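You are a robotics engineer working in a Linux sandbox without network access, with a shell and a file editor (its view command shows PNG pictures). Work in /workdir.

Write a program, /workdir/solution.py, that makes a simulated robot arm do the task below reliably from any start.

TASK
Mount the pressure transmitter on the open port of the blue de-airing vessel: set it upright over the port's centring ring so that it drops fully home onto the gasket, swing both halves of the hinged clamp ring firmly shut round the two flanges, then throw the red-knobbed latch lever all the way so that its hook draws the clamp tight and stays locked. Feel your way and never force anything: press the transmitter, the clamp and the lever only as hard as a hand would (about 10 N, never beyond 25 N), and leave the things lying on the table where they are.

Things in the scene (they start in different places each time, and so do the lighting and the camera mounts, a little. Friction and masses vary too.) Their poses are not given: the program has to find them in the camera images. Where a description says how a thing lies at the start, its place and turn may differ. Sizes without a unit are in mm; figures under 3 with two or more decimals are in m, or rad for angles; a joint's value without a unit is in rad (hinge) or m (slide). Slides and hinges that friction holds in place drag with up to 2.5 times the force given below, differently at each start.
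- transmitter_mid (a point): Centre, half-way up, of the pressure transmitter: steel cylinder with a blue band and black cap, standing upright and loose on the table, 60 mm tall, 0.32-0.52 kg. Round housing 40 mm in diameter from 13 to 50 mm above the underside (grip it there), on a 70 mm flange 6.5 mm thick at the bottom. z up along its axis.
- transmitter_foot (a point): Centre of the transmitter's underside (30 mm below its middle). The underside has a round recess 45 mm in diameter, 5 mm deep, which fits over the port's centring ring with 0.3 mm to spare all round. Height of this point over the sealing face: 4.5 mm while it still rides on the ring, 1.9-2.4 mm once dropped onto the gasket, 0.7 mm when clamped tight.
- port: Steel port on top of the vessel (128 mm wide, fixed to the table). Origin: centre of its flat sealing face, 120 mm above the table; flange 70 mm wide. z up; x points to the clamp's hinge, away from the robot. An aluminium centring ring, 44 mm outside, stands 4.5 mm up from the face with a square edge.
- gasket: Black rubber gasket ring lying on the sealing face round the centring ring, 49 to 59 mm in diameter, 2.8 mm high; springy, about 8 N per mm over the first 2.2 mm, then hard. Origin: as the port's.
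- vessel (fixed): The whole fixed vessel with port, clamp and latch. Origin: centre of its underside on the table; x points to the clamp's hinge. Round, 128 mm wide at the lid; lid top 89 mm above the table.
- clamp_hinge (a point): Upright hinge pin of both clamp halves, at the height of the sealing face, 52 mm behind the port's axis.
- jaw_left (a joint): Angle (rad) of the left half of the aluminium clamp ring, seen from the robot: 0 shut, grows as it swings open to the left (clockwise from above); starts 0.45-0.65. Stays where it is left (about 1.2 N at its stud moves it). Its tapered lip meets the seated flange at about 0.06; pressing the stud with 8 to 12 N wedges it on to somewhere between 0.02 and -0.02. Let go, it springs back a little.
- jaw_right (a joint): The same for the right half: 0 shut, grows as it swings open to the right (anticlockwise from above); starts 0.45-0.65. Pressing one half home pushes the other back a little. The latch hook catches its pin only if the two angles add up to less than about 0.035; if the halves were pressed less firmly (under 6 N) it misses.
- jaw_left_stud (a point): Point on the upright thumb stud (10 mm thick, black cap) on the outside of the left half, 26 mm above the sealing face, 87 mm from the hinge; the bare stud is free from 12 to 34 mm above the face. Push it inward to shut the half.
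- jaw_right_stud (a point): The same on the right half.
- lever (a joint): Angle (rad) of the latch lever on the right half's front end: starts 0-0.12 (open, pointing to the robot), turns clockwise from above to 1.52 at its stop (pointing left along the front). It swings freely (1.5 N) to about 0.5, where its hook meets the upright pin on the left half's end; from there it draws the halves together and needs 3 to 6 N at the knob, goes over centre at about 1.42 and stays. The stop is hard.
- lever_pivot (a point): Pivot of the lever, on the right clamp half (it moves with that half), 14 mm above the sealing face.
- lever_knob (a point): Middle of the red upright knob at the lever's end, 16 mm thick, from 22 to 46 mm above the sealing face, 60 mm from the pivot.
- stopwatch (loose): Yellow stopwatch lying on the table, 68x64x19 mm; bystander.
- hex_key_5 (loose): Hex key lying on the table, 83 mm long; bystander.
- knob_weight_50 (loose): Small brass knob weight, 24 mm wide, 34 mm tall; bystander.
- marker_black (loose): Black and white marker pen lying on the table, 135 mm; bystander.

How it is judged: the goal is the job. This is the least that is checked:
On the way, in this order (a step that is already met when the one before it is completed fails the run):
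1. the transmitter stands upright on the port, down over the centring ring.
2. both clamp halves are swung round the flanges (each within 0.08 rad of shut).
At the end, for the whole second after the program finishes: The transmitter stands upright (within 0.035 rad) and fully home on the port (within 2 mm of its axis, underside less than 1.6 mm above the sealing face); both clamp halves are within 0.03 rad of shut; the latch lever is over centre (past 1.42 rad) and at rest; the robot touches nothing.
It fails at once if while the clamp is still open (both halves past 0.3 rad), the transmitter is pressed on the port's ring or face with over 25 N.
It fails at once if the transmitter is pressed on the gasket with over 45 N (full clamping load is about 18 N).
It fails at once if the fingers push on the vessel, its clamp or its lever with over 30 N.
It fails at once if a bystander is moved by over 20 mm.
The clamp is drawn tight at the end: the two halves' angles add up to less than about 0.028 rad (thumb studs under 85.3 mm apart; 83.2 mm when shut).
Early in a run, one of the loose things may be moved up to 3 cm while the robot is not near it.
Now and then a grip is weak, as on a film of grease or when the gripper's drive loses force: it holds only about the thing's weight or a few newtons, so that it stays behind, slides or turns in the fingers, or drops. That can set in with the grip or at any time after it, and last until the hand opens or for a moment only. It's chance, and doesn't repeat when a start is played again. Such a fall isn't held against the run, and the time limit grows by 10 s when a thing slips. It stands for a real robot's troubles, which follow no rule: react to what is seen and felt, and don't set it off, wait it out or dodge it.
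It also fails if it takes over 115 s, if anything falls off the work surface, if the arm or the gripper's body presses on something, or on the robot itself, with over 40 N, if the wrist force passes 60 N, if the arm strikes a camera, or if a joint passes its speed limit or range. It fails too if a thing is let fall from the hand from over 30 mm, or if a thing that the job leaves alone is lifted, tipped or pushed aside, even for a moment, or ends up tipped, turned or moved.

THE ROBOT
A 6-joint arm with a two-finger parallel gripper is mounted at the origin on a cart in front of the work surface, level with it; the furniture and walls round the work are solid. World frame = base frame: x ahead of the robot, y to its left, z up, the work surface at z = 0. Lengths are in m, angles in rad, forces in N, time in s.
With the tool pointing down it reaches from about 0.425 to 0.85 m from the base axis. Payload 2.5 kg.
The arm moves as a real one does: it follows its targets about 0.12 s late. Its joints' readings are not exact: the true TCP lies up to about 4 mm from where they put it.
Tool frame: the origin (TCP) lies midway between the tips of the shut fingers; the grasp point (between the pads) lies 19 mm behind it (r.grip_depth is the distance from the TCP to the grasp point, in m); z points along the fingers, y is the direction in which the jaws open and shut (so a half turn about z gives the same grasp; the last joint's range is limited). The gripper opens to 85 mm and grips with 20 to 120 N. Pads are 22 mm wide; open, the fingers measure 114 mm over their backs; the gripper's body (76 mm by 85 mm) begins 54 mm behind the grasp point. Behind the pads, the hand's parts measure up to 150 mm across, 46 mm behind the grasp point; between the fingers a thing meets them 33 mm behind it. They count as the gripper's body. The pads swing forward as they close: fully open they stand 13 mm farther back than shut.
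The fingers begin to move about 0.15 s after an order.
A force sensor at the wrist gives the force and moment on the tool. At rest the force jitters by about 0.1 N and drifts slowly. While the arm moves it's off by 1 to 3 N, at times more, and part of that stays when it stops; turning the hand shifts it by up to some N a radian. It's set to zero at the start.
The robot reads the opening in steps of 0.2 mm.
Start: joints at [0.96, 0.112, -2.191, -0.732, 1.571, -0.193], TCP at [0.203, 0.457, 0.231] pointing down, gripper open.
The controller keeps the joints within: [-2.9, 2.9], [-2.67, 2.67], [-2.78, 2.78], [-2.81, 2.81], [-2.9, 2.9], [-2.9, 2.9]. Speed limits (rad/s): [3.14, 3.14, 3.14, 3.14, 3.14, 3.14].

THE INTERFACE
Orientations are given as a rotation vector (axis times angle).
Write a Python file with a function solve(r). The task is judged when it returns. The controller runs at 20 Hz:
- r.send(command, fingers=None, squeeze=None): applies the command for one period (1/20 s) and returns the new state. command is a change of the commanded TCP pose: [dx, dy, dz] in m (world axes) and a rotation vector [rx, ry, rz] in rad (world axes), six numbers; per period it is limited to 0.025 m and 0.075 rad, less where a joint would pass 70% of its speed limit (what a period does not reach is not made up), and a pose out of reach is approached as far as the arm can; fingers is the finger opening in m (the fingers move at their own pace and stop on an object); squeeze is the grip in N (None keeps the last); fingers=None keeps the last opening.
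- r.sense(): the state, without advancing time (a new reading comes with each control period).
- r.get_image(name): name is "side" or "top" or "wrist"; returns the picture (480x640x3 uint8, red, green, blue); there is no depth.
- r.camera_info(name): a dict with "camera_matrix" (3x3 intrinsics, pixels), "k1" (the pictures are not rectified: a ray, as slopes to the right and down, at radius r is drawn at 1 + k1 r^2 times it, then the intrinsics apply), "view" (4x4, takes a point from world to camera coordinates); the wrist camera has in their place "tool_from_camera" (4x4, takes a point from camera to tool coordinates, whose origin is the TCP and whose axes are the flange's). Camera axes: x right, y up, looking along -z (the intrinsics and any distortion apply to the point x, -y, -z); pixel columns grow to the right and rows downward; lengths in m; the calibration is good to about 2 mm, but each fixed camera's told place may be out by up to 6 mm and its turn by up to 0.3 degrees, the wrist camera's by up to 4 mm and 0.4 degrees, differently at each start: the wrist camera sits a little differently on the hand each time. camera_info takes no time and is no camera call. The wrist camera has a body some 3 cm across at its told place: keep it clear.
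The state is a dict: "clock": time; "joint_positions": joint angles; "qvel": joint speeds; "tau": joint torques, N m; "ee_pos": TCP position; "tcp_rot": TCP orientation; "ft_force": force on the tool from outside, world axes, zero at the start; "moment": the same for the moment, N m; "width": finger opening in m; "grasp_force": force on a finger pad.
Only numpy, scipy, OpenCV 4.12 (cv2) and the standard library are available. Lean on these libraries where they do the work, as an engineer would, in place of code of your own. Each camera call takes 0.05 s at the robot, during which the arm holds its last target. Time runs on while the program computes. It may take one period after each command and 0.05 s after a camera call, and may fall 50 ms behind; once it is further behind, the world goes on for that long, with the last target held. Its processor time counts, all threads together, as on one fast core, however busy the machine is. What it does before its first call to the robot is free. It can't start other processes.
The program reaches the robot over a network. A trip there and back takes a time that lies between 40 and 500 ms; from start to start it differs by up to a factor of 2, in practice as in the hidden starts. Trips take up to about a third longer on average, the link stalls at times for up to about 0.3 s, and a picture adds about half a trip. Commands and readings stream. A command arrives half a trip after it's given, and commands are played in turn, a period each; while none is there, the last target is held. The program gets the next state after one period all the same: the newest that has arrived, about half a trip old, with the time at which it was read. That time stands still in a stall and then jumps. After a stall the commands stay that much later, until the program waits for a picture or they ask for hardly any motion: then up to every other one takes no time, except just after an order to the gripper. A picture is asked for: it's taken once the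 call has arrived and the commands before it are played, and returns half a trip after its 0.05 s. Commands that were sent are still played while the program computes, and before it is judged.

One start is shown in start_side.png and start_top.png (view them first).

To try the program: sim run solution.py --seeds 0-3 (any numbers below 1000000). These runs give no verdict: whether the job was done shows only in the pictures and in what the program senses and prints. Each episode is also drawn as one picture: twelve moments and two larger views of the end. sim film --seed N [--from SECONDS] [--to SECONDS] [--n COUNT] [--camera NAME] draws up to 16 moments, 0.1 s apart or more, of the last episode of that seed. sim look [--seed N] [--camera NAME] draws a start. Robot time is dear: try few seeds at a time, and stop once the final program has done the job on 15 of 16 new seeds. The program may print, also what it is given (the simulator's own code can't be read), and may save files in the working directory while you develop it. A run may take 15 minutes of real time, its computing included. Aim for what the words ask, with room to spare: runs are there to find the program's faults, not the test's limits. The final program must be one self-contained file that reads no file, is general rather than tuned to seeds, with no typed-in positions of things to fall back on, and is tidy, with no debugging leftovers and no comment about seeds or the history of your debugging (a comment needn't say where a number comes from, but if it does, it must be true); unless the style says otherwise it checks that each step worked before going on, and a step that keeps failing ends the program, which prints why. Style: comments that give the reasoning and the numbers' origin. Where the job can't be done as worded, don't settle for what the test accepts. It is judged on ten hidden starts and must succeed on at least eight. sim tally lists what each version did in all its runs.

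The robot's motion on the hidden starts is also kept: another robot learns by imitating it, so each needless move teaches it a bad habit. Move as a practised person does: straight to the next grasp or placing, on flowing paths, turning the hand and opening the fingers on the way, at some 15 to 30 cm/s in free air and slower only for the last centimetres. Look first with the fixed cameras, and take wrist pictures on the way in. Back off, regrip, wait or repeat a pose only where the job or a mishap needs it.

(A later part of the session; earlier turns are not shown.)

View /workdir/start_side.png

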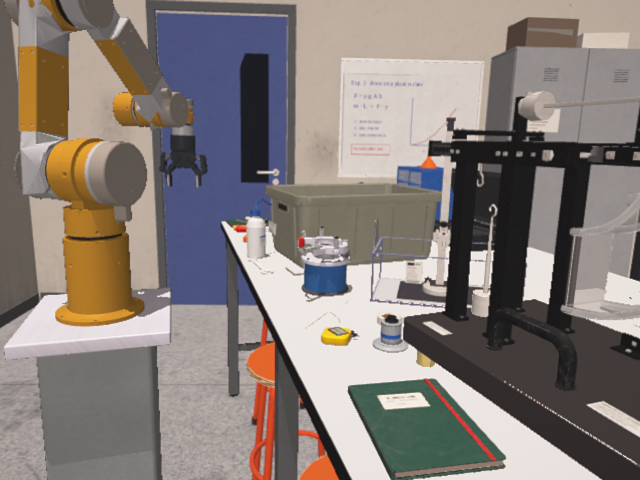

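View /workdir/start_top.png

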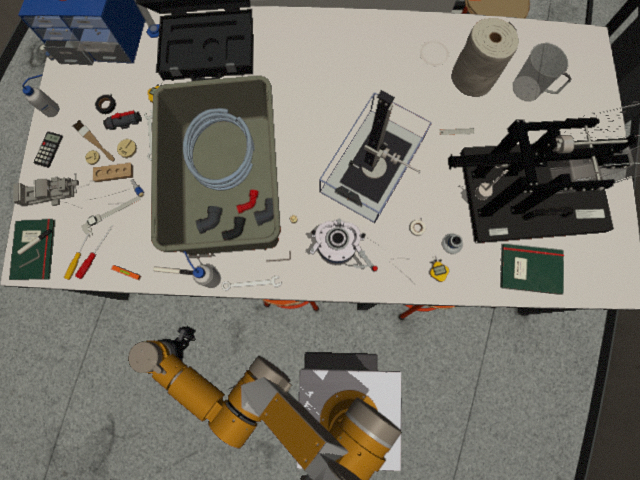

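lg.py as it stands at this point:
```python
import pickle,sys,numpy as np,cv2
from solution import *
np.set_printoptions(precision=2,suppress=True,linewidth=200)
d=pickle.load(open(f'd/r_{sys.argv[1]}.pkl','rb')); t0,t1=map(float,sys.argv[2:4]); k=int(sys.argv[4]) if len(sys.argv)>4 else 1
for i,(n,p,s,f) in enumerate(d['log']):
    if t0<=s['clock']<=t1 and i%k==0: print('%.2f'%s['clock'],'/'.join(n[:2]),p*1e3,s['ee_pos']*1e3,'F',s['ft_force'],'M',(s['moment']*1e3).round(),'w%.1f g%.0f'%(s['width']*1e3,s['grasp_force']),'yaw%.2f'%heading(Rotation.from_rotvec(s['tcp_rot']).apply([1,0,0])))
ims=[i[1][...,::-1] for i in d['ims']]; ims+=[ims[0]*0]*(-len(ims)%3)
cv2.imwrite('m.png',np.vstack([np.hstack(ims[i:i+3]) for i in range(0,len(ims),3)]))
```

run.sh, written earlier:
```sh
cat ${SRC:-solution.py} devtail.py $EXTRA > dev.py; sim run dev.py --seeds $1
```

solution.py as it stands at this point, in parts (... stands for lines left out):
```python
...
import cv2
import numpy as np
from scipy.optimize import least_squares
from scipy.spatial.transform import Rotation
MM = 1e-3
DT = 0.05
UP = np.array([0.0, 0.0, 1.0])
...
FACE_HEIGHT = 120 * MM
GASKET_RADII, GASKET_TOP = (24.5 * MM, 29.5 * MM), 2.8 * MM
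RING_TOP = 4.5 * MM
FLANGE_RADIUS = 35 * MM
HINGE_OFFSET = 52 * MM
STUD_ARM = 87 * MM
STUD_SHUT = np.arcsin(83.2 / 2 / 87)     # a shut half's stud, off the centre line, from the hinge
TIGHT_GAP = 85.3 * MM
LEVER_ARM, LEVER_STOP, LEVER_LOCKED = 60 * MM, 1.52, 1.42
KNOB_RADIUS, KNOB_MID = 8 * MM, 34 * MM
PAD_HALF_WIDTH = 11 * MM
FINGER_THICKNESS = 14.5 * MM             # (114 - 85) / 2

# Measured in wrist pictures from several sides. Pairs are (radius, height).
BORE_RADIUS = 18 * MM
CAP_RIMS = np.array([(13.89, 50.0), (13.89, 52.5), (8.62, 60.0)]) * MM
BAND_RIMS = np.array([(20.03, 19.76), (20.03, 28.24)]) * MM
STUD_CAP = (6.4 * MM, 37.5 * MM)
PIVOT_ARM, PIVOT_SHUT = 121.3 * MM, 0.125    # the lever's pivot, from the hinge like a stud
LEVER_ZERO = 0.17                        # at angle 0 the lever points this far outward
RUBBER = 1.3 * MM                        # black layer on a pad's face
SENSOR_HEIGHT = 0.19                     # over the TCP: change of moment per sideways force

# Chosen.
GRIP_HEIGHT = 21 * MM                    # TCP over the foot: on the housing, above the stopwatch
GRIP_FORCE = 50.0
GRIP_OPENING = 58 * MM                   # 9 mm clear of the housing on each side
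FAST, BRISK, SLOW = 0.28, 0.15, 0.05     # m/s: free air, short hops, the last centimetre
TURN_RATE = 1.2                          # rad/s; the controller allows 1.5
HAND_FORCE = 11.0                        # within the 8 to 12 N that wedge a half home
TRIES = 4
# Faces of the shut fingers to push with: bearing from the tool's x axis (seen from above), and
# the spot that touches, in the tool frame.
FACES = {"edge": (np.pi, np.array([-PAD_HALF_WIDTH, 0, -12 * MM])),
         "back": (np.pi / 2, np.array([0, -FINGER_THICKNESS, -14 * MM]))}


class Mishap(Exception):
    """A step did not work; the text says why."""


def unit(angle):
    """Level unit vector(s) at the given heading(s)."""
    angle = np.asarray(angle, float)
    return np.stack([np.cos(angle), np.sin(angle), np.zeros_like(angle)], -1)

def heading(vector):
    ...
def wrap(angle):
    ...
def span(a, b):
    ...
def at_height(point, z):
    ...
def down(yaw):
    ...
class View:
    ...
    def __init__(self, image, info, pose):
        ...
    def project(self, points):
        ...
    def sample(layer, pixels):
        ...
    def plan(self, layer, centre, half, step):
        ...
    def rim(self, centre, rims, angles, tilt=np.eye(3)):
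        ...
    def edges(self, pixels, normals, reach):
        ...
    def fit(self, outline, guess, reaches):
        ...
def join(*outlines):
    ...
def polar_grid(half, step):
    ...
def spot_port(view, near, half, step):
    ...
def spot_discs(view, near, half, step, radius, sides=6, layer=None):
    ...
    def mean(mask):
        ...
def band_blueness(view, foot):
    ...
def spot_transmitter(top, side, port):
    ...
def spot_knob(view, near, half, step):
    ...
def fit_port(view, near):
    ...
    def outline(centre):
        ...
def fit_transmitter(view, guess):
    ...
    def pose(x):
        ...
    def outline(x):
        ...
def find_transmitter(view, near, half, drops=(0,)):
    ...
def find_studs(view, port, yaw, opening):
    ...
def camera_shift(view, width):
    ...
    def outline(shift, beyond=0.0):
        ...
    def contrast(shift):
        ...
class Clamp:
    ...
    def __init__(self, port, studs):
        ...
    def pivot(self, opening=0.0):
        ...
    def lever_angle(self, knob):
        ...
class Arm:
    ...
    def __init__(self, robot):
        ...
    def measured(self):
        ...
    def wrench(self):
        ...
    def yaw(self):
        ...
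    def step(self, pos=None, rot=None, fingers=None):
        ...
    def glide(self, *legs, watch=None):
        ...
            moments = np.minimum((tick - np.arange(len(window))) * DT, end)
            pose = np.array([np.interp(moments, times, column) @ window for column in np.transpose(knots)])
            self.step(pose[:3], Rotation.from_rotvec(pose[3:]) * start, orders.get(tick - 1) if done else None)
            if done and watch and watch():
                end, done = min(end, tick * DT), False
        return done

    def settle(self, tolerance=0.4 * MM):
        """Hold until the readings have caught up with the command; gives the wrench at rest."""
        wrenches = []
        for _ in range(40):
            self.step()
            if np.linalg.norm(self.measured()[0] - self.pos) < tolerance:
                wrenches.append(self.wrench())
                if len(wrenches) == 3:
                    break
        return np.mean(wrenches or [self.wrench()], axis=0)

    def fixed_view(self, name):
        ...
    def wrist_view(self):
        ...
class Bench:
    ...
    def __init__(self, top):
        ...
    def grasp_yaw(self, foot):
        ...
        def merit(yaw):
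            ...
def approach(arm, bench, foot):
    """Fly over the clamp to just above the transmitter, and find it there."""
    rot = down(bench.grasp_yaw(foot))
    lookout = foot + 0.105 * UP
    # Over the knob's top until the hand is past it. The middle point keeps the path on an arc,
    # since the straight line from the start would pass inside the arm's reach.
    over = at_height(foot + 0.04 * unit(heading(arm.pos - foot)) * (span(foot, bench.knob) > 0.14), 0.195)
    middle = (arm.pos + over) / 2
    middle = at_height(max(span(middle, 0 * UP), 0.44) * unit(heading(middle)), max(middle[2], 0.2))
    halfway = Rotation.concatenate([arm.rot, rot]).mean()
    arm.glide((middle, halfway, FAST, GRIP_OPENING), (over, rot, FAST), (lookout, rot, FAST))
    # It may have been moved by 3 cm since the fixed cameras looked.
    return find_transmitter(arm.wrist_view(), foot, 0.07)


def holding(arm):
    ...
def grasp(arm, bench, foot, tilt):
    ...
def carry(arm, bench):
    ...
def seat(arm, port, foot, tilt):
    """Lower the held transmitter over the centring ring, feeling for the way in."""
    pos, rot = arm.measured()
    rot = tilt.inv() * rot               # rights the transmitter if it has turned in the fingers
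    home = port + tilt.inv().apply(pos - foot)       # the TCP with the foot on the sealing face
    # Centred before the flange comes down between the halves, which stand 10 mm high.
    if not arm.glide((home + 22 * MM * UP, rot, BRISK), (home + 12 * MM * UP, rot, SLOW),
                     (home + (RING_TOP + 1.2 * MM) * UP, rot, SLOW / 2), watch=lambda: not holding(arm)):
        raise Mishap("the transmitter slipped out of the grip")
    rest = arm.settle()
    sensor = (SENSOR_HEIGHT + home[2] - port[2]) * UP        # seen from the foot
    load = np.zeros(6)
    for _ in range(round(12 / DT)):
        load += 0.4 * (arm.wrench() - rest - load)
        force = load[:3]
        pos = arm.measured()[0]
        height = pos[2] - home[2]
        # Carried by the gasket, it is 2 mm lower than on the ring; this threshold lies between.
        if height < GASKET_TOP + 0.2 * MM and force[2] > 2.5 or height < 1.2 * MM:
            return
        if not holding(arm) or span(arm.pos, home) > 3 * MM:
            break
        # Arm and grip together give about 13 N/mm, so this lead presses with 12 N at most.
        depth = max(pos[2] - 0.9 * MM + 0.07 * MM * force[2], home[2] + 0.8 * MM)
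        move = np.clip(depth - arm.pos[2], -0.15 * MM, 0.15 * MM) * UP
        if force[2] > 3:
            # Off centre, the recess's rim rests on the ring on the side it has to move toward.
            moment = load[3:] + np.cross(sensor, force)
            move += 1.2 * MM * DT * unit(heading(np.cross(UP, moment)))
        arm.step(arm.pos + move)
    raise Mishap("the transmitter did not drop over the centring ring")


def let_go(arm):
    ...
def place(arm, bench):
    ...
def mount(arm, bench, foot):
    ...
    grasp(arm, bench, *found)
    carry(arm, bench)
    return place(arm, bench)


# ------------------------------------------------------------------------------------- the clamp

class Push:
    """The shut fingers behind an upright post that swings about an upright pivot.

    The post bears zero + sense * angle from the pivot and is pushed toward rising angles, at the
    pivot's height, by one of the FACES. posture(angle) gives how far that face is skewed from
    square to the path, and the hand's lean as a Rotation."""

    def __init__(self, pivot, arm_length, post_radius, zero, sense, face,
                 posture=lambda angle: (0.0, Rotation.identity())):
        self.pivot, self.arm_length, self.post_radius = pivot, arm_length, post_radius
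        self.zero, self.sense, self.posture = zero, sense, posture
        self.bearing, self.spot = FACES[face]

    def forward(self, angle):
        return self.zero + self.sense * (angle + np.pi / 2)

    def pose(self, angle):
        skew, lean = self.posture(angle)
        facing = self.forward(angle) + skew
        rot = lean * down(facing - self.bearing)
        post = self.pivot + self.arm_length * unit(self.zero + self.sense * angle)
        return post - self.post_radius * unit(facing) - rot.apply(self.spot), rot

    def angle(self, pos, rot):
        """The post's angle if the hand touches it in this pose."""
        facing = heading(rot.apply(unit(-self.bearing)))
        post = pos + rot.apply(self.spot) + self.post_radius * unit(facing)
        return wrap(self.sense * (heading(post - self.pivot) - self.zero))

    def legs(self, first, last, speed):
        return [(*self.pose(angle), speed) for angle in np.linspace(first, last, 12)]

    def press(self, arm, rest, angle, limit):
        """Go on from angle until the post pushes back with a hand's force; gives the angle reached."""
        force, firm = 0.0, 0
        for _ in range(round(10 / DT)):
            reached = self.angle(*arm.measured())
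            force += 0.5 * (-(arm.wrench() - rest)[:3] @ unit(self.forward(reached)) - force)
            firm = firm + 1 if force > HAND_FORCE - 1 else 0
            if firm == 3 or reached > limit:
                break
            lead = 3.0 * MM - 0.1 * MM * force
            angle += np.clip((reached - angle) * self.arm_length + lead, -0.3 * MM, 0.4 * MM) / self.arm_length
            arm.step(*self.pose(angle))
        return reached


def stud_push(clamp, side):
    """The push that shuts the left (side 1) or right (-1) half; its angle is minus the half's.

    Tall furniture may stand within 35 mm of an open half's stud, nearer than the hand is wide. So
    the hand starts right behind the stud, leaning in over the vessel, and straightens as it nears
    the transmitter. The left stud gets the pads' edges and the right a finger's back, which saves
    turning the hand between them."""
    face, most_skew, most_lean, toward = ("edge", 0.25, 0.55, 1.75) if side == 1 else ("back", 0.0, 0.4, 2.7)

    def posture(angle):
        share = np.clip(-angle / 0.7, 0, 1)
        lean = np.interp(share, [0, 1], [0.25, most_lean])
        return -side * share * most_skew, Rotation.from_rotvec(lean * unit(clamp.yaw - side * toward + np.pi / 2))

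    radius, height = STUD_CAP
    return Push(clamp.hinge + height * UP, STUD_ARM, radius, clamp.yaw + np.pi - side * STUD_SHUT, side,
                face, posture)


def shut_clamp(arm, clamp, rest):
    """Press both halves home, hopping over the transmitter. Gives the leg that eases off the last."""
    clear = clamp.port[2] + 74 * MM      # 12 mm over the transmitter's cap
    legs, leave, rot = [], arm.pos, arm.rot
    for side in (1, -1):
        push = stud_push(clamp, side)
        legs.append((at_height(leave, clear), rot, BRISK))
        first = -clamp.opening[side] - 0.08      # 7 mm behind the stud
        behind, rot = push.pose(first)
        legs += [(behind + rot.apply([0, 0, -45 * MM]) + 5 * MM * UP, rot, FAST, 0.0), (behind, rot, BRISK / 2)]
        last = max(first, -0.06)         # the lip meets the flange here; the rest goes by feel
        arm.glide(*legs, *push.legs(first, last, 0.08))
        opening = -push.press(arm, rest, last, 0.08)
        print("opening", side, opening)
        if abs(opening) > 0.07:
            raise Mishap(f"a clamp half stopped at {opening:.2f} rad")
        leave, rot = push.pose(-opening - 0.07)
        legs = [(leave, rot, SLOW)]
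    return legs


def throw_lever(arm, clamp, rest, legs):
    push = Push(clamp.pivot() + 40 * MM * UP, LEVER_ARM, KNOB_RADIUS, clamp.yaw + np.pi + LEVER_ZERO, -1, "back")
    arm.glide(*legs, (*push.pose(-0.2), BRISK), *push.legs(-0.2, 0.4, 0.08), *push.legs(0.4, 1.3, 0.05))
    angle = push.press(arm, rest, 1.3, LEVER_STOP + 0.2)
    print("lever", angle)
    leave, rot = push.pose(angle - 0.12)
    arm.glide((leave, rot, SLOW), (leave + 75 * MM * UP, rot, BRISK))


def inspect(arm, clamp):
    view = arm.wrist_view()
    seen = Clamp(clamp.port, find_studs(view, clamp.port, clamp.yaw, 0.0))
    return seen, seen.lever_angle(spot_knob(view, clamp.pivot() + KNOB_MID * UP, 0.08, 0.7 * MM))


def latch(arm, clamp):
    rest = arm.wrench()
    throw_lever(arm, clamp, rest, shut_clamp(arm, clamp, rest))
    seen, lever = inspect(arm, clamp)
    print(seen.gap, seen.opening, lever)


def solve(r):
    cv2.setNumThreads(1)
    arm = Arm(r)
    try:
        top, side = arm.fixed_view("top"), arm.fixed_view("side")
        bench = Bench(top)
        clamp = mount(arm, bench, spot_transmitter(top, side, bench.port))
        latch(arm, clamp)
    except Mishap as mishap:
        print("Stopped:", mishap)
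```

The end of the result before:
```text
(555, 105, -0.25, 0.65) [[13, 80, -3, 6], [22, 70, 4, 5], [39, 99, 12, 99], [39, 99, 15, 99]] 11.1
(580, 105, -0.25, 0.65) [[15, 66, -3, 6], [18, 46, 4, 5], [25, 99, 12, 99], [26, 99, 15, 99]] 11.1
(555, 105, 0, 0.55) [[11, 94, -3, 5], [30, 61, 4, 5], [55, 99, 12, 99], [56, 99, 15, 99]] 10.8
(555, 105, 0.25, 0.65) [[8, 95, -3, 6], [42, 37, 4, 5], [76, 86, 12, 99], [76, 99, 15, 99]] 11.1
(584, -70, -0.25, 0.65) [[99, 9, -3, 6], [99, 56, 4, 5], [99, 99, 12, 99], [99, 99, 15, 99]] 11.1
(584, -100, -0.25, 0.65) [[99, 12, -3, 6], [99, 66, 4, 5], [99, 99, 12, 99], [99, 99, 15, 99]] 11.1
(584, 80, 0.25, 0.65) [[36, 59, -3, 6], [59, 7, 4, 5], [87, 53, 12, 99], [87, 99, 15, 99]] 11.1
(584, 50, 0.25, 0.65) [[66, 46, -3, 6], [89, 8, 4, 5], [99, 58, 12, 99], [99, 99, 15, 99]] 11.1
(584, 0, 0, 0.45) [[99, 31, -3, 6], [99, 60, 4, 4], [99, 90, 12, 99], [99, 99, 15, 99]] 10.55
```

```bash
cd /workdir; python3 - <<'E'
s=open('solution.py').read()
s=s.replace("clear = clamp.port[2] + 74 * MM      # 12 mm over","clear = clamp.port[2] + 80 * MM      # 18 mm over")
s=s.replace('''        legs.append((at_height(leave, clear), rot, BRISK))
''','''        legs.append((at_height(leave, clear), rot, BRISK))
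        if side == 1:                    # the fingers shut only once they are above the cap
            legs.append((at_height(leave, clear) + 15 * MM * unit(clamp.yaw + 1.2), rot, BRISK))
''')
s=s.replace("        legs += [(behind + rot.apply([0, 0, -45 * MM]) + 5 * MM * UP, rot, FAST, 0.0), (behind, rot, BRISK / 2)]",
"""        legs += [(at_height(behind - rot.apply(25 * MM * UP), clear - 5 * MM), rot, FAST, 0.0),
                 (behind - rot.apply(20 * MM * UP), rot, BRISK), (behind, rot, BRISK / 2)]""")
open('solution.py','w').write(s)
E
python3 clr3.py; bash run.sh 1
```

```text
(555, 105, -0.25, 0.65) [[13, 80, 4, 6], [22, 70, 4, 5], [39, 99, 12, 99], [39, 99, 15, 99]] 10.85
(580, 105, -0.25, 0.65) [[15, 66, 4, 6], [18, 46, 4, 5], [25, 99, 12, 99], [26, 99, 15, 99]] 10.85
(555, 105, 0, 0.55) [[12, 94, 4, 6], [30, 61, 4, 4], [55, 99, 12, 99], [56, 99, 15, 99]] 10.6
(555, 105, 0.25, 0.65) [[8, 96, 4, 6], [42, 37, 4, 5], [76, 86, 12, 99], [76, 99, 15, 99]] 10.85
(584, -70, -0.25, 0.65) [[99, 9, 4, 6], [99, 56, 4, 5], [99, 99, 12, 99], [99, 99, 15, 99]] 10.85
(584, -100, -0.25, 0.65) [[99, 12, 4, 6], [99, 66, 4, 5], [99, 99, 12, 99], [99, 99, 15, 99]] 10.85
(584, 80, 0.25, 0.65) [[36, 59, 4, 6], [59, 7, 4, 5], [87, 53, 12, 99], [87, 99, 15, 99]] 10.85
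(584, 50, 0.25, 0.65) [[66, 46, 4, 6], [89, 8, 4, 5], [99, 58, 12, 99], [99, 99, 15, 99]] 10.85
(584, 0, 0, 0.45) [[99, 31, 4, 5], [99, 60, 4, 6], [99, 90, 12, 99], [99, 99, 15, 99]] 10.3
seed 1: ran (40.41 s, 0.37 s of it while the program computed)
  peaks (forces smoothed over 0.04 s; joint_speed as a share of its limit): {'wrist_N': 10.79, 'joint_speed': 0.46}
  printed:
    opening 1 -0.029145933549953984
    opening -1 0.10098368223368048
    Stopped: a clamp half stopped at 0.10 rad
      0.6 0.11 spot_knob [488.5  -8.  154. ]
      0.7 0.39 spot_transmitter [ 457.5 -247.     0. ]
      4.7 0.09 camera_shift [1.93 2.54 0.  ]
      4.8 0.15 find_transmitter [ 482.67 -268.17    2.84] [0. 0. 0.]
      9.5 0.25 find_transmitter [512.7   93.37 158.57] [0. 0. 0.]
      9.5 0.09 fit_port [567.71  99.88 121.07]
      9.5 0.14 find_studs [560.03 176.22 121.07 585.78  30.89 121.07]
     14.1 0.16 find_transmitter [568.31 100.02 124.38] [0. 0. 0.]
    log 02252
seed 1 drawn, picture: /workdir/pics/film_6_1.png
1 run
```

```bash
cd /workdir; python3 lg.py 02252 10.8 13.6 2;  python3 lg.py 02252 14.5 41 5; sim film --seed 1 --from 15 --to 32 --n 16 --camera wrist
```

View /workdir/pics/film_6_1.png

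```text
10.82 settle/seat [568.5   99.91 149.43] [569.01 100.03 151.39] F [-0.4   0.62 -4.07] M [-19.  20.   3.] w38.4 g51 yaw0.32
10.94 settle/seat [568.5   99.91 149.43] [568.89 100.03 149.82] F [-0.02  0.36 -4.04] M [-7. 18.  3.] w38.4 g51 yaw0.32
11.04 settle/seat [568.5   99.91 149.43] [568.96 100.03 149.63] F [-0.11  0.13 -4.11] M [-10.  18.   4.] w38.4 g51 yaw0.32
11.15 settle/seat [568.5   99.91 149.43] [568.98 100.03 149.64] F [ 0.01  0.23 -4.23] M [-6. 14.  0.] w38.4 g51 yaw0.32
11.24 settle/seat [568.5   99.91 149.43] [568.92 100.03 149.56] F [-0.13  0.28 -4.16] M [-21.  16.  -2.] w38.4 g51 yaw0.32
11.35 settle/seat [568.5   99.91 149.43] [568.86 100.03 149.47] F [ 0.03  0.19 -4.2 ] M [-7. 16.  6.] w38.4 g51 yaw0.32
11.44 settle/seat [568.5   99.91 149.43] [568.83 100.03 149.41] F [ 0.01 -0.03 -4.15] M [-5.  9. 10.] w38.4 g51 yaw0.32
11.53 seat/place [568.5   99.91 149.13] [568.82 100.03 149.38] F [-0.02  0.08 -4.17] M [-23.  11.   4.] w38.4 g51 yaw0.32
11.59 seat/place [568.5   99.91 148.83] [568.81 100.03 149.37] F [-0.05  0.01 -4.1 ] M [-11.  15.  -3.] w38.4 g51 yaw0.32
11.70 seat/place [568.5   99.91 148.53] [568.8  100.03 149.35] F [-0.04 -0.   -4.1 ] M [-18.   3.  -7.] w38.4 g51 yaw0.32
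11.83 seat/place [568.5   99.91 148.43] [568.82 100.03 149.14] F [-0.1  -0.04 -3.97] M [-18.   9.  -5.] w38.4 g51 yaw0.32
11.94 seat/place [568.5   99.91 148.13] [568.83 100.   148.84] F [ 0.03 -0.26 -3.98] M [-29.   1.  -4.] w38.4 g51 yaw0.32
12.04 seat/place [568.5   99.91 147.83] [568.82  99.99 148.52] F [ 0.2  -0.31 -3.99] M [-53.  -6.  11.] w38.4 g51 yaw0.32
12.15 seat/place [568.5   99.91 147.53] [568.82  99.98 148.34] F [-0.01 -0.28 -4.01] M [-66.  -2.  -3.] w38.4 g51 yaw0.32
12.25 seat/place [568.5   99.91 147.39] [568.84  99.98 148.12] F [ 0.01 -0.13 -3.85] M [-56.  -6.   1.] w38.4 g51 yaw0.32
12.32 seat/place [568.5   99.91 147.09] [568.82  99.98 147.88] F [ 0.13 -0.34 -3.85] M [-70.  -7.  -3.] w38.4 g51 yaw0.32
12.41 seat/place [568.5   99.91 146.85] [568.82  99.97 147.62] F [-0.15 -0.36 -3.63] M [-66. -10.  -9.] w38.4 g51 yaw0.32
12.53 seat/place [568.5   99.91 146.6 ] [568.84  99.97 147.39] F [-0.56 -0.27 -3.08] M [-63.  60.  -9.] w38.4 g51 yaw0.32
12.61 seat/place [568.5   99.91 146.51] [568.89  99.98 147.31] F [-0.93 -0.06 -2.37] M [-75. 138.  -5.] w38.4 g51 yaw0.32
12.73 seat/place [568.5   99.91 146.45] [568.97 100.   147.14] F [-1.86 -0.26 -0.94] M [-103.  294.  -10.] w38.4 g51 yaw0.32
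12.84 seat/place [568.5   99.91 146.35] [569.03 100.01 146.97] F [-2.43 -0.11  0.06] M [-135.  440.  -20.] w38.4 g51 yaw0.32
12.93 seat/place [568.6   99.85 146.28] [569.06  99.99 146.88] F [-2.5  -0.25  0.61] M [-144.  445.   -7.] w38.4 g51 yaw0.32
13.05 seat/place [568.71  99.79 146.28] [569.09  99.99 146.83] F [-2.87 -0.25  1.29] M [-162.  490.    3.] w38.4 g51 yaw0.32
13.14 seat/place [568.81  99.73 146.26] [569.1   99.99 146.74] F [-3.19 -0.25  2.09] M [-158.  566.   13.] w38.4 g51 yaw0.32
13.24 let_go/place [568.86  99.7  146.23] [569.11 100.   146.6 ] F [-3.69 -0.54  3.03] M [-197.  672.   11.] w38.4 g51 yaw0.32
13.32 let_go/place [568.86  99.7  146.23] [569.12 100.   146.53] F [-3.92 -0.37  3.57] M [-197.  718.   10.] w38.4 g51 yaw0.32
13.44 let_go/place [568.86  99.7  146.23] [569.12  99.99 146.42] F [-4.4  -0.62  4.4 ] M [-210.  791.   18.] w38.4 g51 yaw0.32
13.55 wrist_view/place [568.86  99.7  146.23] [569.13 100.   146.35] F [-4.43 -0.61  5.08] M [-246.  834.   26.] w38.4 g52 yaw0.32
14.58 glide/shut_clamp [569.35 103.08 195.29] [567.85 100.2  146.77] F [-0.46  0.67 -1.14] M [-11.  23.  14.] w58.0 g0 yaw0.32
14.88 glide/shut_clamp [574.18 134.41 199.56] [569.56 100.22 184.4 ] F [-0.06 -0.68  1.17] M [-17.  33.   8.] w58.0 g0 yaw0.32
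15.07 glide/shut_clamp [579.91 170.33 195.7 ] [572.11 114.02 200.56] F [0.02 0.27 1.44] M [-32.  10.  -1.] w43.6 g0 yaw0.33
15.37 glide/shut_clamp [581.44 183.85 170.45] [577.31 157.18 198.06] F [ 0.44 -1.1   0.26] M [-272.    1.   -4.] w0.4 g0 yaw0.37
15.62 glide/shut_clamp [579.75 191.04 152.97] [582.64 179.92 183.59] F [-0.42 -0.31  0.2 ] M [-400.  -22.   -9.] w0.0 g0 yaw0.38
15.87 glide/shut_clamp [566.68 184.77 150.51] [582.03 187.56 158.93] F [-0.4  -0.64 -0.21] M [-433.  -20.  -11.] w0.0 g0 yaw0.38
16.08 glide/shut_clamp [552.61 172.54 150.34] [574.71 189.13 149.81] F [-0.43 -0.93 -1.44] M [-402.  -16.   -6.] w0.0 g0 yaw0.49
16.38 glide/shut_clamp [542.72 160.31 149.84] [558.36 178.11 150.47] F [ 1.64  2.06 -0.55] M [  -4. -327. -134.] w0.0 g1 yaw0.82
16.62 press/shut_clamp [542.21 159.61 149.81] [546.23 165.26 150.28] F [ 1.1   2.11 -0.2 ] M [ 116. -221.  -59.] w0.0 g1 yaw1.11
16.87 press/shut_clamp [541.95 159.21 149.79] [542.69 160.25 150.04] F [ 0.93  2.44 -0.21] M [ 176. -125.  -40.] w0.0 g1 yaw1.20
17.11 press/shut_clamp [541.04 157.77 149.71] [542.73 160.21 150.04] F [ 1.01  2.06 -0.01] M [ 130. -178.  -54.] w0.0 g1 yaw1.19
17.37 press/shut_clamp [540.42 156.75 149.66] [541.79 158.52 149.71] F [0.43 2.35 0.95] M [320.  -1. -28.] w-0.0 g1 yaw1.22
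17.61 press/shut_clamp [539.67 155.49 149.59] [541.28 157.52 149.62] F [0.02 2.76 1.63] M [313. -11. -20.] w-0.0 g1 yaw1.23
17.86 press/shut_clamp [538.78 153.9  149.53] [540.24 156.09 149.64] F [1.77 3.55 1.36] M [ 423. -209.  -52.] w0.0 g2 yaw1.26
18.12 press/shut_clamp [538.17 152.64 149.54] [539.29 154.65 149.58] F [1.93 3.62 1.04] M [ 542. -330.  -89.] w0.0 g2 yaw1.29
18.36 press/shut_clamp [537.78 151.82 149.55] [538.73 154.04 149.64] F [3.06 3.9  0.62] M [ 570. -571. -121.] w0.0 g2 yaw1.31
18.62 press/shut_clamp [537.33 150.83 149.56] [538.2  153.08 149.69] F [ 3.61  5.38 -0.02] M [ 833. -698. -164.] w0.0 g3 yaw1.32
18.85 press/shut_clamp [537.2  150.56 149.56] [537.85 152.62 149.77] F [ 4.91  7.01 -0.59] M [1092. -871. -211.] w0.0 g4 yaw1.33
19.12 press/shut_clamp [537.07 150.27 149.57] [537.62 152.37 149.83] F [ 5.39  7.53 -1.39] M [ 1246. -1012.  -245.] w0.0 g4 yaw1.34
19.37 press/shut_clamp [537.01 150.13 149.57] [537.47 152.2  149.87] F [ 6.18  8.09 -1.74] M [ 1334. -1116.  -265.] w0.0 g4 yaw1.34
19.62 press/shut_clamp [537.   150.11 149.57] [537.42 152.13 149.89] F [ 6.22  8.39 -1.84] M [ 1373. -1166.  -263.] w0.0 g4 yaw1.35
19.82 press/shut_clamp [536.99 150.08 149.57] [537.39 152.12 149.89] F [ 6.28  8.44 -1.91] M [ 1381. -1168.  -269.] w0.0 g4 yaw1.35
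20.07 press/shut_clamp [536.99 150.07 149.57] [537.37 152.09 149.89] F [ 6.22  8.52 -1.91] M [ 1403. -1184.  -282.] w0.0 g4 yaw1.35
20.37 press/shut_clamp [536.99 150.07 149.57] [537.38 152.09 149.9 ] F [ 6.36  8.5  -2.02] M [ 1406. -1198.  -285.] w0.0 g4 yaw1.35
20.62 press/shut_clamp [536.98 150.06 149.57] [537.37 152.09 149.89] F [ 6.36  8.54 -2.13] M [ 1401. -1194.  -275.] w0.0 g4 yaw1.35
20.84 press/shut_clamp [536.98 150.07 149.57] [537.38 152.1  149.9 ] F [ 6.31  8.54 -1.97] M [ 1399. -1204.  -278.] w0.0 g4 yaw1.35
21.11 press/shut_clamp [536.98 150.07 149.57] [537.38 152.09 149.9 ] F [ 6.29  8.48 -2.03] M [ 1405. -1199.  -275.] w0.0 g4 yaw1.35
21.33 press/shut_clamp [536.98 150.06 149.57] [537.38 152.09 149.9 ] F [ 6.34  8.57 -1.95] M [ 1406. -1191.  -265.] w0.0 g4 yaw1.35
21.61 press/shut_clamp [536.99 150.07 149.57] [537.38 152.09 149.9 ] F [ 6.28  8.53 -1.9 ] M [ 1400. -1199.  -286.] w0.0 g4 yaw1.35
21.86 press/shut_clamp [536.98 150.07 149.57] [537.37 152.09 149.89] F [ 6.3   8.65 -1.91] M [ 1418. -1189.  -283.] w0.0 g4 yaw1.35
22.10 press/shut_clamp [536.98 150.06 149.57] [537.38 152.09 149.9 ] F [ 6.35  8.56 -1.97] M [ 1405. -1190.  -282.] w0.0 g4 yaw1.35
22.37 press/shut_clamp [536.98 150.06 149.57] [537.37 152.09 149.89] F [ 6.35  8.59 -1.95] M [ 1403. -1197.  -278.] w0.0 g4 yaw1.35
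22.62 press/shut_clamp [536.99 150.07 149.57] [537.37 152.09 149.89] F [ 6.24  8.47 -1.96] M [ 1396. -1197.  -274.] w0.0 g4 yaw1.35
22.88 press/shut_clamp [536.98 150.07 149.57] [537.38 152.09 149.89] F [ 6.38  8.58 -1.9 ] M [ 1401. -1207.  -283.] w0.0 g4 yaw1.35
23.09 press/shut_clamp [536.98 150.06 149.57] [537.38 152.09 149.9 ] F [ 6.33  8.52 -1.98] M [ 1408. -1202.  -276.] w0.0 g4 yaw1.35
23.37 press/shut_clamp [536.98 150.06 149.57] [537.38 152.09 149.9 ] F [ 6.41  8.48 -1.94] M [ 1404. -1191.  -286.] w0.0 g4 yaw1.35
23.57 press/shut_clamp [536.98 150.07 149.57] [537.38 152.09 149.9 ] F [ 6.27  8.57 -1.96] M [ 1418. -1193.  -281.] w0.0 g4 yaw1.35
23.86 press/shut_clamp [536.98 150.06 149.57] [537.37 152.09 149.9 ] F [ 6.26  8.6  -1.93] M [ 1410. -1183.  -271.] w0.0 g4 yaw1.35
24.11 press/shut_clamp [536.99 150.07 149.57] [537.38 152.09 149.9 ] F [ 6.38  8.6  -2.01] M [ 1424. -1197.  -281.] w0.0 g4 yaw1.35
24.38 press/shut_clamp [536.99 150.07 149.57] [537.37 152.09 149.89] F [ 6.41  8.55 -1.92] M [ 1411. -1198.  -285.] w0.0 g4 yaw1.35
24.60 press/shut_clamp [536.99 150.07 149.57] [537.37 152.09 149.9 ] F [ 6.33  8.56 -1.98] M [ 1395. -1193.  -276.] w0.0 g4 yaw1.35
24.86 press/shut_clamp [536.99 150.07 149.57] [537.37 152.09 149.89] F [ 6.4   8.49 -1.87] M [ 1399. -1181.  -280.] w0.0 g4 yaw1.35
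25.10 press/shut_clamp [536.99 150.08 149.57] [537.37 152.09 149.89] F [ 6.36  8.53 -1.98] M [ 1402. -1190.  -276.] w0.0 g4 yaw1.35
25.37 press/shut_clamp [536.98 150.07 149.57] [537.37 152.09 149.9 ] F [ 6.32  8.49 -1.97] M [ 1406. -1193.  -280.] w0.0 g4 yaw1.35
25.60 press/shut_clamp [536.98 150.06 149.57] [537.37 152.1  149.89] F [ 6.39  8.62 -1.89] M [ 1406. -1199.  -284.] w0.0 g4 yaw1.35
25.85 press/shut_clamp [536.98 150.06 149.57] [537.38 152.09 149.9 ] F [ 6.5   8.62 -1.99] M [ 1408. -1186.  -281.] w0.0 g4 yaw1.35
26.10 press/shut_clamp [536.99 150.07 149.57] [537.38 152.09 149.9 ] F [ 6.34  8.54 -1.97] M [ 1396. -1200.  -266.] w0.0 g4 yaw1.35
26.37 press/shut_clamp [536.98 150.06 149.57] [537.38 152.09 149.9 ] F [ 6.41  8.59 -1.93] M [ 1417. -1194.  -272.] w0.0 g4 yaw1.35
26.62 glide/shut_clamp [537.21 150.5  149.57] [537.38 152.09 149.9 ] F [ 6.45  8.56 -1.99] M [ 1398. -1196.  -283.] w0.0 g4 yaw1.35
26.80 glide/shut_clamp [540.51 156.8  156.86] [537.37 152.09 149.89] F [ 6.3   8.49 -1.91] M [ 1410. -1190.  -281.] w0.0 g4 yaw1.35
27.11 glide/shut_clamp [541.91 155.55 190.53] [537.88 152.35 150.1 ] F [ 0.58  4.41 -0.58] M [ 678. -112.  -37.] w-0.0 g2 yaw1.31
27.36 glide/shut_clamp [564.32 110.38 199.31] [539.4  154.91 161.67] F [-0.25  0.03 -0.91] M [-227.   -5.   -4.] w0.0 g0 yaw1.24
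27.59 glide/shut_clamp [595.16  48.28 196.65] [544.61 150.17 194.21] F [0.33 1.38 0.81] M [-118.   38.   -9.] w0.0 g0 yaw1.24
27.85 glide/shut_clamp [609.31  22.97 174.7 ] [571.72  97.34 200.41] F [-0.26  0.33  0.5 ] M [-96. 142.  -5.] w0.0 g0 yaw1.27
28.12 glide/shut_clamp [613.82  21.88 154.48] [603.02  34.69 193.73] F [ 0.94 -0.06  1.79] M [-32. 237. -13.] w0.0 g0 yaw1.27
28.35 glide/shut_clamp [600.02  24.25 149.8 ] [609.9   22.37 168.64] F [ 0.65 -0.21 -0.24] M [ 65. 305.  -6.] w0.0 g0 yaw1.27
28.62 glide/shut_clamp [581.56  31.03 148.67] [612.06  21.45 152.28] F [ 0.07 -0.22 -0.16] M [ 48. 268.  -0.] w0.0 g0 yaw1.23
28.86 glide/shut_clamp [574.75  34.57 148.22] [597.7   23.32 151.25] F [ 2.16 -1.35  4.  ] M [-216. -209.  -53.] w-0.0 g1 yaw1.05
29.12 press/shut_clamp [576.11  33.77 148.31] [580.78  29.95 150.87] F [ 2.12 -1.83  1.82] M [-399. -201.  -96.] w-0.0 g3 yaw0.85
29.37 press/shut_clamp [575.56  34.09 148.28] [577.24  31.96 150.54] F [ 0.26 -3.88  5.77] M [-794. -147. -200.] w-0.0 g4 yaw0.81
29.61 press/shut_clamp [575.47  34.14 148.27] [577.43  32.06 150.42] F [-1.2  -3.52  8.52] M [-709.  122. -186.] w-0.0 g5 yaw0.82
29.87 press/shut_clamp [575.4   34.18 148.26] [577.4   32.01 150.4 ] F [-1.92 -3.8   8.56] M [-755.  218. -197.] w-0.0 g5 yaw0.81
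30.07 press/shut_clamp [575.4   34.18 148.26] [577.39  32.   150.36] F [-2.07 -3.91  9.16] M [-761.  185. -187.] w-0.0 g5 yaw0.81
30.33 press/shut_clamp [575.4   34.18 148.26] [577.39  32.01 150.36] F [-2.21 -3.89  9.24] M [-764.  194. -199.] w-0.0 g5 yaw0.81
30.62 press/shut_clamp [575.4   34.18 148.26] [577.37  32.   150.39] F [-1.56 -3.79  8.45] M [-768.  129. -188.] w-0.0 g5 yaw0.81
30.87 press/shut_clamp [575.41  34.18 148.27] [577.36  32.01 150.38] F [-1.61 -3.84  8.43] M [-766.  135. -189.] w-0.0 g5 yaw0.81
31.07 press/shut_clamp [575.41  34.18 148.27] [577.37  32.   150.39] F [-1.56 -3.74  8.41] M [-765.  129. -199.] w-0.0 g5 yaw0.81
31.38 press/shut_clamp [575.41  34.18 148.27] [577.37  32.   150.39] F [-1.59 -3.83  8.38] M [-763.  122. -189.] w-0.0 g5 yaw0.81
31.61 press/shut_clamp [575.41  34.18 148.27] [577.36  32.   150.39] F [-1.63 -3.87  8.5 ] M [-765.  118. -188.] w-0.0 g5 yaw0.81
31.88 press/shut_clamp [575.41  34.18 148.27] [577.37  32.   150.39] F [-1.66 -3.74  8.45] M [-757.  129. -193.] w-0.0 g5 yaw0.81
32.12 press/shut_clamp [575.41  34.18 148.27] [577.37  32.01 150.39] F [-1.61 -3.77  8.37] M [-766.  129. -197.] w-0.0 g5 yaw0.81
32.38 press/shut_clamp [575.4   34.19 148.26] [577.37  32.   150.39] F [-1.55 -3.73  8.43] M [-770.  128. -188.] w-0.0 g5 yaw0.81
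32.62 press/shut_clamp [575.41  34.18 148.27] [577.37  32.   150.39] F [-1.7  -3.76  8.39] M [-769.  131. -187.] w-0.0 g5 yaw0.81
32.86 press/shut_clamp [575.41  34.18 148.27] [577.37  32.   150.39] F [-1.67 -3.91  8.49] M [-766.  127. -186.] w-0.0 g5 yaw0.81
33.10 press/shut_clamp [575.41  34.18 148.27] [577.37  32.   150.39] F [-1.67 -3.75  8.47] M [-767.  117. -196.] w-0.0 g5 yaw0.81
33.37 press/shut_clamp [575.4   34.18 148.26] [577.37  32.   150.39] F [-1.68 -3.83  8.5 ] M [-769.  124. -184.] w-0.0 g5 yaw0.81
33.62 press/shut_clamp [575.4   34.19 148.26] [577.37  32.   150.39] F [-1.66 -3.83  8.49] M [-758.  130. -197.] w-0.0 g5 yaw0.81
33.86 press/shut_clamp [575.4   34.18 148.26] [577.37  32.   150.39] F [-1.66 -3.74  8.44] M [-766.  128. -188.] w-0.0 g5 yaw0.81
34.12 press/shut_clamp [575.4   34.18 148.26] [577.37  32.   150.39] F [-1.73 -3.72  8.48] M [-763.  129. -195.] w-0.0 g5 yaw0.81
34.37 press/shut_clamp [575.4   34.18 148.26] [577.37  32.01 150.39] F [-1.71 -3.85  8.45] M [-770.  119. -190.] w-0.0 g5 yaw0.81
34.59 press/shut_clamp [575.4   34.19 148.26] [577.37  32.   150.39] F [-1.62 -3.82  8.49] M [-763.  130. -209.] w-0.0 g5 yaw0.81
34.85 press/shut_clamp [575.41  34.18 148.27] [577.37  32.   150.39] F [-1.67 -3.82  8.48] M [-764.  134. -184.] w-0.0 g5 yaw0.81
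35.12 press/shut_clamp [575.42  34.18 148.27] [577.37  32.01 150.39] F [-1.68 -3.91  8.45] M [-766.  129. -187.] w-0.0 g5 yaw0.81
35.36 press/shut_clamp [575.4   34.18 148.26] [577.37  32.   150.39] F [-1.65 -3.82  8.49] M [-767.  119. -199.] w-0.0 g5 yaw0.81
35.62 press/shut_clamp [575.41  34.18 148.27] [577.37  32.   150.4 ] F [-1.72 -3.82  8.55] M [-761.  120. -198.] w-0.0 g5 yaw0.81
35.85 press/shut_clamp [575.4   34.19 148.26] [577.36  32.   150.39] F [-1.67 -3.76  8.43] M [-759.  126. -193.] w-0.0 g5 yaw0.81
36.12 press/shut_clamp [575.39  34.19 148.26] [577.37  32.   150.38] F [-1.78 -3.77  8.57] M [-761.  124. -186.] w-0.0 g5 yaw0.81
36.36 press/shut_clamp [575.4   34.19 148.26] [577.36  32.   150.39] F [-1.76 -3.77  8.51] M [-775.  138. -185.] w-0.0 g5 yaw0.81
36.58 press/shut_clamp [575.39  34.19 148.26] [577.37  32.   150.39] F [-1.73 -3.85  8.58] M [-781.  127. -190.] w-0.0 g5 yaw0.81
36.87 press/shut_clamp [575.41  34.18 148.27] [577.37  32.   150.39] F [-1.62 -3.85  8.55] M [-771.  132. -202.] w-0.0 g5 yaw0.81
37.10 press/shut_clamp [575.41  34.18 148.27] [577.37  32.   150.39] F [-1.65 -3.84  8.61] M [-776.  133. -186.] w-0.0 g5 yaw0.81
37.37 press/shut_clamp [575.4   34.19 148.26] [577.37  32.   150.39] F [-1.69 -3.74  8.58] M [-763.  113. -197.] w-0.0 g5 yaw0.81
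37.57 press/shut_clamp [575.4   34.19 148.26] [577.36  32.   150.39] F [-1.7  -3.85  8.47] M [-765.  132. -187.] w-0.0 g5 yaw0.81
37.88 press/shut_clamp [575.4   34.19 148.26] [577.37  32.   150.39] F [-1.75 -3.92  8.47] M [-760.  115. -195.] w-0.0 g5 yaw0.81
38.11 press/shut_clamp [575.41  34.18 148.27] [577.37  32.   150.39] F [-1.71 -3.83  8.53] M [-766.  137. -193.] w-0.0 g5 yaw0.81
38.37 press/shut_clamp [575.41  34.18 148.27] [577.36  32.   150.39] F [-1.78 -3.88  8.55] M [-770.  127. -178.] w-0.0 g5 yaw0.81
38.60 press/shut_clamp [575.41  34.18 148.27] [577.37  32.   150.39] F [-1.72 -3.78  8.57] M [-764.  125. -183.] w-0.0 g5 yaw0.81
38.87 press/shut_clamp [575.4   34.18 148.26] [577.36  32.01 150.39] F [-1.69 -3.79  8.43] M [-770.  127. -196.] w-0.0 g5 yaw0.81
picture: /workdir/pics/part_0_1.png
```

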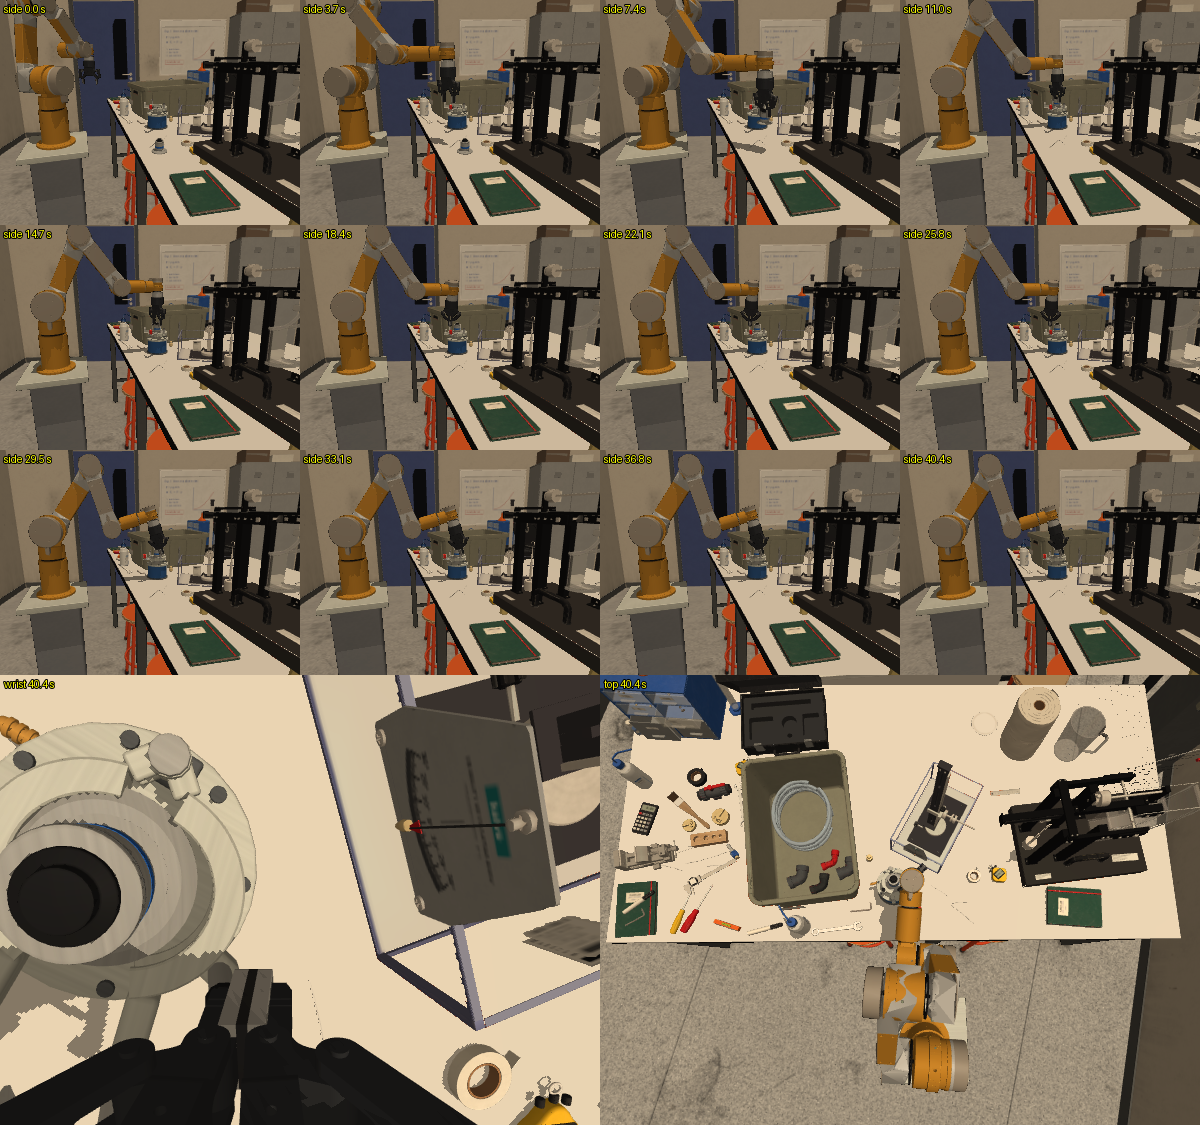

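```bash
cd /workdir; python3 - <<'E'
s=open('solution.py').read()
a=s.index("# Faces of the shut"); b=s.index("\n\nclass Mishap")
s=s[:a]+s[b:]
s=s.replace("[(13.89, 50.0), (13.89, 52.5), (8.62, 60.0)]","[(13.89, 51.0), (13.89, 53.5), (8.62, 61.0)]").replace("[(20.03, 19.76), (20.03, 28.24)]","[(20.03, 20.76), (20.03, 29.24)]")
a=s.index("class Push:"); b=s.index("def inspect(")
s=s[:a]+'''class Push:
    """The shut fingers behind an upright post that swings about an upright pivot.

    The post bears zero + sense * angle from the pivot and is pushed toward rising angles, at the
    pivot's height. It is the pads' flat edges that push, since the fingers' sloping backs would
    ride up on it: those facing away from the camera (edge -1) or toward it (1). posture(angle)
    gives how far they are skewed from square to the path, and the hand's lean as a Rotation."""

    def __init__(self, pivot, arm_length, post_radius, zero, sense, posture, edge=-1):
        self.pivot, self.arm_length, self.post_radius = pivot, arm_length, post_radius
        self.zero, self.sense, self.posture, self.edge = zero, sense, posture, edge
        self.spot = np.array([edge * PAD_HALF_WIDTH, 0, -12 * MM])       # in the tool frame

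    def forward(self, angle):
        return self.zero + self.sense * (angle + np.pi / 2)

    def pose(self, angle):
        skew, lean = self.posture(angle)
        facing = unit(self.forward(angle) + skew)
        rot = lean * down(heading(self.edge * facing))
        post = self.pivot + self.arm_length * unit(self.zero + self.sense * angle)
        return post - self.post_radius * facing - rot.apply(self.spot), rot

    def angle(self, pos, rot):
        """The post's angle if the hand touches it in this pose."""
        post = pos + rot.apply(self.spot) + self.post_radius * unit(heading(rot.apply([self.edge, 0, 0])))
        return wrap(self.sense * (heading(post - self.pivot) - self.zero))

    def legs(self, first, last, speed):
        return [(*self.pose(angle), speed) for angle in np.linspace(first, last, 12)]

    def press(self, arm, rest, angle, limit):
        """Go on from angle until the post pushes back with a hand's force; gives the angle reached."""
        force = 0.0
        for _ in range(round(6 / DT)):
            reached = self.angle(*arm.measured())
            force += 0.5 * (-(arm.wrench() - rest)[:3] @ unit(self.forward(reached)) - force)
            if force > HAND_FORCE or reached > limit:
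                break
            # Sideways the arm gives about 5 N/mm: 20 N at most for the first lead, 12 N in the end.
            lead = 4 * MM - 0.14 * MM * force
            angle += np.clip((reached - angle) * self.arm_length + lead, 0, 0.5 * MM) / self.arm_length
            arm.step(*self.pose(angle))
        for _ in range(3):               # the last commands are still on their way
            arm.step()
        return self.angle(*arm.measured())


def stud_push(clamp, side):
    """The push that shuts the left (side 1) or right (-1) half; its angle is minus the half's.

    Tall furniture may stand within 35 mm of an open half's stud, nearer than the hand is wide. So
    the hand starts right behind the stud, leaning in over the vessel, and straightens as it nears
    the transmitter."""
    most_skew, most_lean, toward = (0.25, 0.55, 1.75) if side == 1 else (-0.2, 0.35, 2.6)

    def posture(angle):
        share = np.clip(-angle / 0.7, 0, 1)
        lean = np.interp(share, [0, 1], [0.2, most_lean])
        return -side * share * most_skew, Rotation.from_rotvec(lean * unit(clamp.yaw - side * toward + np.pi / 2))

    radius, height = STUD_CAP
    return Push(clamp.hinge + height * UP, STUD_ARM, radius, clamp.yaw + np.pi - side * STUD_SHUT, side, posture)


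def lever_push(clamp, opening, shutting):
    """The push that throws the lever, or that opens it again (its angle is then minus the lever's)."""
    pivot, sense = clamp.pivot(opening), -1 if shutting else 1
    zero = clamp.yaw + opening + LEVER_ZERO
    # The last joint's angle is the first's, which is 0.2 rad less than the tool's bearing, minus
    # the hand's heading. The hand stops turning 0.15 rad short of that joint's limit of 2.9.
    last_yaw = heading(pivot - LEVER_ARM * unit(zero - LEVER_STOP)) - 0.2 - 2.75

    def posture(angle):
        return max(0.0, last_yaw - (zero + sense * angle - np.pi / 2)), Rotation.identity()

    # The fingertips ride over the pivot's boss and the pin, which reach 18 and 25 mm.
    return Push(pivot + 41 * MM * UP, LEVER_ARM, KNOB_RADIUS, zero + np.pi, sense, posture, edge=sense)


def between(first, second, share=0.5):
    return Rotation.from_rotvec(share * (second * first.inv()).as_rotvec()) * first


def shut_clamp(arm, clamp, rest):
    """Press both halves home, hopping over the transmitter. Gives the leg that eases off the last."""
    clear = clamp.port[2] + 80 * MM      # 18 mm over the transmitter's cap
    legs, leave, leaving = [], arm.pos, arm.rot
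    for side in (1, -1):
        push = stud_push(clamp, side)
        first = -clamp.opening[side] - 0.08      # 7 mm behind the stud
        behind, rot = push.pose(first)
        if side == 1:                    # straight up at first: the open fingers flank the cap
            legs += [(at_height(leave, clear), leaving, BRISK),
                     (at_height(leave, clear) + 15 * MM * unit(clamp.yaw + 1.2), leaving, BRISK)]
        else:
            legs += [(leave + 15 * MM * UP, leaving, BRISK), (at_height(leave, clear), between(leaving, rot, 0.25), BRISK)]
        legs += [(at_height(behind - rot.apply(25 * MM * UP), clear - 5 * MM), between(leaving, rot, 0.9), FAST, 0.0),
                 (behind - rot.apply(20 * MM * UP), rot, BRISK), (behind, rot, BRISK / 2)]
        last = max(first, -0.04)         # the lip has just met the flange; the rest goes by feel
        arm.glide(*legs, *push.legs(first, last, 0.08))
        opening = -push.press(arm, rest, last, 0.08)
        print("opening", side, opening)
        if abs(opening) > 0.07:
            raise Mishap(f"a clamp half stopped at {opening:.2f} rad")
        leave, leaving = push.pose(-opening - 0.07)
        legs = [(leave, leaving, SLOW)]
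    return legs


def throw_lever(arm, clamp, rest, legs):
    push = lever_push(clamp, 0.0, shutting=True)
    arm.glide(*legs, (*push.pose(-0.2), BRISK), *push.legs(-0.2, 0.4, 0.08), *push.legs(0.4, 1.35, 0.05))
    angle = push.press(arm, rest, 1.35, LEVER_STOP + 0.2)
    print("lever", angle)
    leave, rot = push.pose(angle - 0.12)
    # Withdrawing to where the camera sees both studs and the knob.
    arm.glide((leave, rot, SLOW), (leave + 35 * MM * UP, rot, BRISK),
              (clamp.port - 45 * MM * unit(clamp.yaw) + 115 * MM * UP, down(clamp.yaw - 2.1), BRISK))


'''+s[b:]
s=s.replace("HAND_FORCE = 11.0 ","HAND_FORCE = 9.5  ")
s=s.replace("halfway = Rotation.concatenate([arm.rot, rot]).mean()","halfway = between(arm.rot, rot)")
s=s.replace("tolerance=0.4 * MM","tolerance=0.8 * MM")
s=s.replace("    load = np.zeros(6)\n","    load, touched = np.zeros(6), False\n")
s=s.replace('''        if force[2] > 3:
''','''        touched |= force[2] > 2
        if not touched:                  # works off the few tenths of a mm that joint friction leaves
            move[:2] = 0.07 * (home - pos)[:2]
        if force[2] > 3:
''')
open('solution.py','w').write(s)
E
sed -i 's/,(584,-70/,(584,-70/' clr3.py; python3 clr3.py; bash run.sh 1
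```

```text
(555, 105, -0.25, 0.65) [[11, 80, 6, 6], [18, 77, 6, 5], [48, 99, 10, 99], [49, 99, 18, 99]] 11.25
(580, 105, -0.25, 0.65) [[12, 66, 6, 6], [15, 55, 6, 5], [31, 94, 10, 99], [31, 99, 18, 99]] 11.25
(555, 105, 0, 0.55) [[10, 94, 6, 5], [26, 69, 6, 5], [70, 99, 10, 99], [70, 99, 18, 99]] 11.0
(555, 105, 0.25, 0.65) [[8, 96, 6, 6], [38, 46, 6, 5], [91, 97, 10, 99], [91, 99, 18, 99]] 11.35
(584, -70, -0.25, 0.65) [[99, 9, 6, 6], [99, 55, 6, 5], [99, 99, 10, 99], [99, 99, 18, 99]] 11.3
(584, -100, -0.25, 0.65) [[99, 12, 6, 6], [99, 66, 6, 5], [99, 99, 10, 99], [99, 99, 18, 99]] 11.3
(584, 80, 0.25, 0.65) [[35, 59, 6, 6], [55, 10, 6, 5], [95, 63, 10, 99], [95, 99, 18, 99]] 11.35
(584, 50, 0.25, 0.65) [[65, 46, 6, 6], [85, 11, 6, 5], [99, 53, 10, 99], [99, 99, 18, 99]] 11.35
(584, 0, 0, 0.45) [[99, 31, 6, 5], [99, 61, 6, 5], [99, 74, 10, 99], [99, 99, 18, 99]] 10.9
seed 1: ran (33.59 s, 0.59 s of it while the program computed)
  peaks (forces smoothed over 0.04 s; joint_speed as a share of its limit): {'wrist_N': 35.6, 'joint_speed': 0.42}
  printed:
    opening 1 -0.026999358422656883
    opening -1 -0.03942067584718956
    lever 1.5568974524801238
    0.08602501114641836 {1: np.float64(0.07223672562950834), -1: np.float64(-0.03507472630899533)} 1.5848469589449188
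      0.6 0.07 spot_knob [488.5  -8.  154. ]
      0.8 0.24 spot_transmitter [ 457.5 -247.     0. ]
      4.8 0.07 camera_shift [1.91 2.53 0.  ]
      4.8 0.16 find_transmitter [ 482.61 -268.19    1.73] [0. 0. 0.]
      9.7 0.12 find_transmitter [512.7   93.46 158.52] [0. 0. 0.]
      9.7 0.07 fit_port [567.69  99.94 121.18]
      9.7 0.13 find_studs [560.02 176.29 121.18 585.76  31.03 121.18]
     14.3 0.12 find_transmitter [567.66  99.87 123.24] [0. 0. 0.]
     32.1 0.14 find_studs [533.36 138.36 121.18 554.95  55.09 121.18]
     32.2 0.23 spot_knob [477.91 129.23 155.18]
    log 02252
seed 1 drawn, picture: /workdir/pics/film_7_1.png
1 run
```

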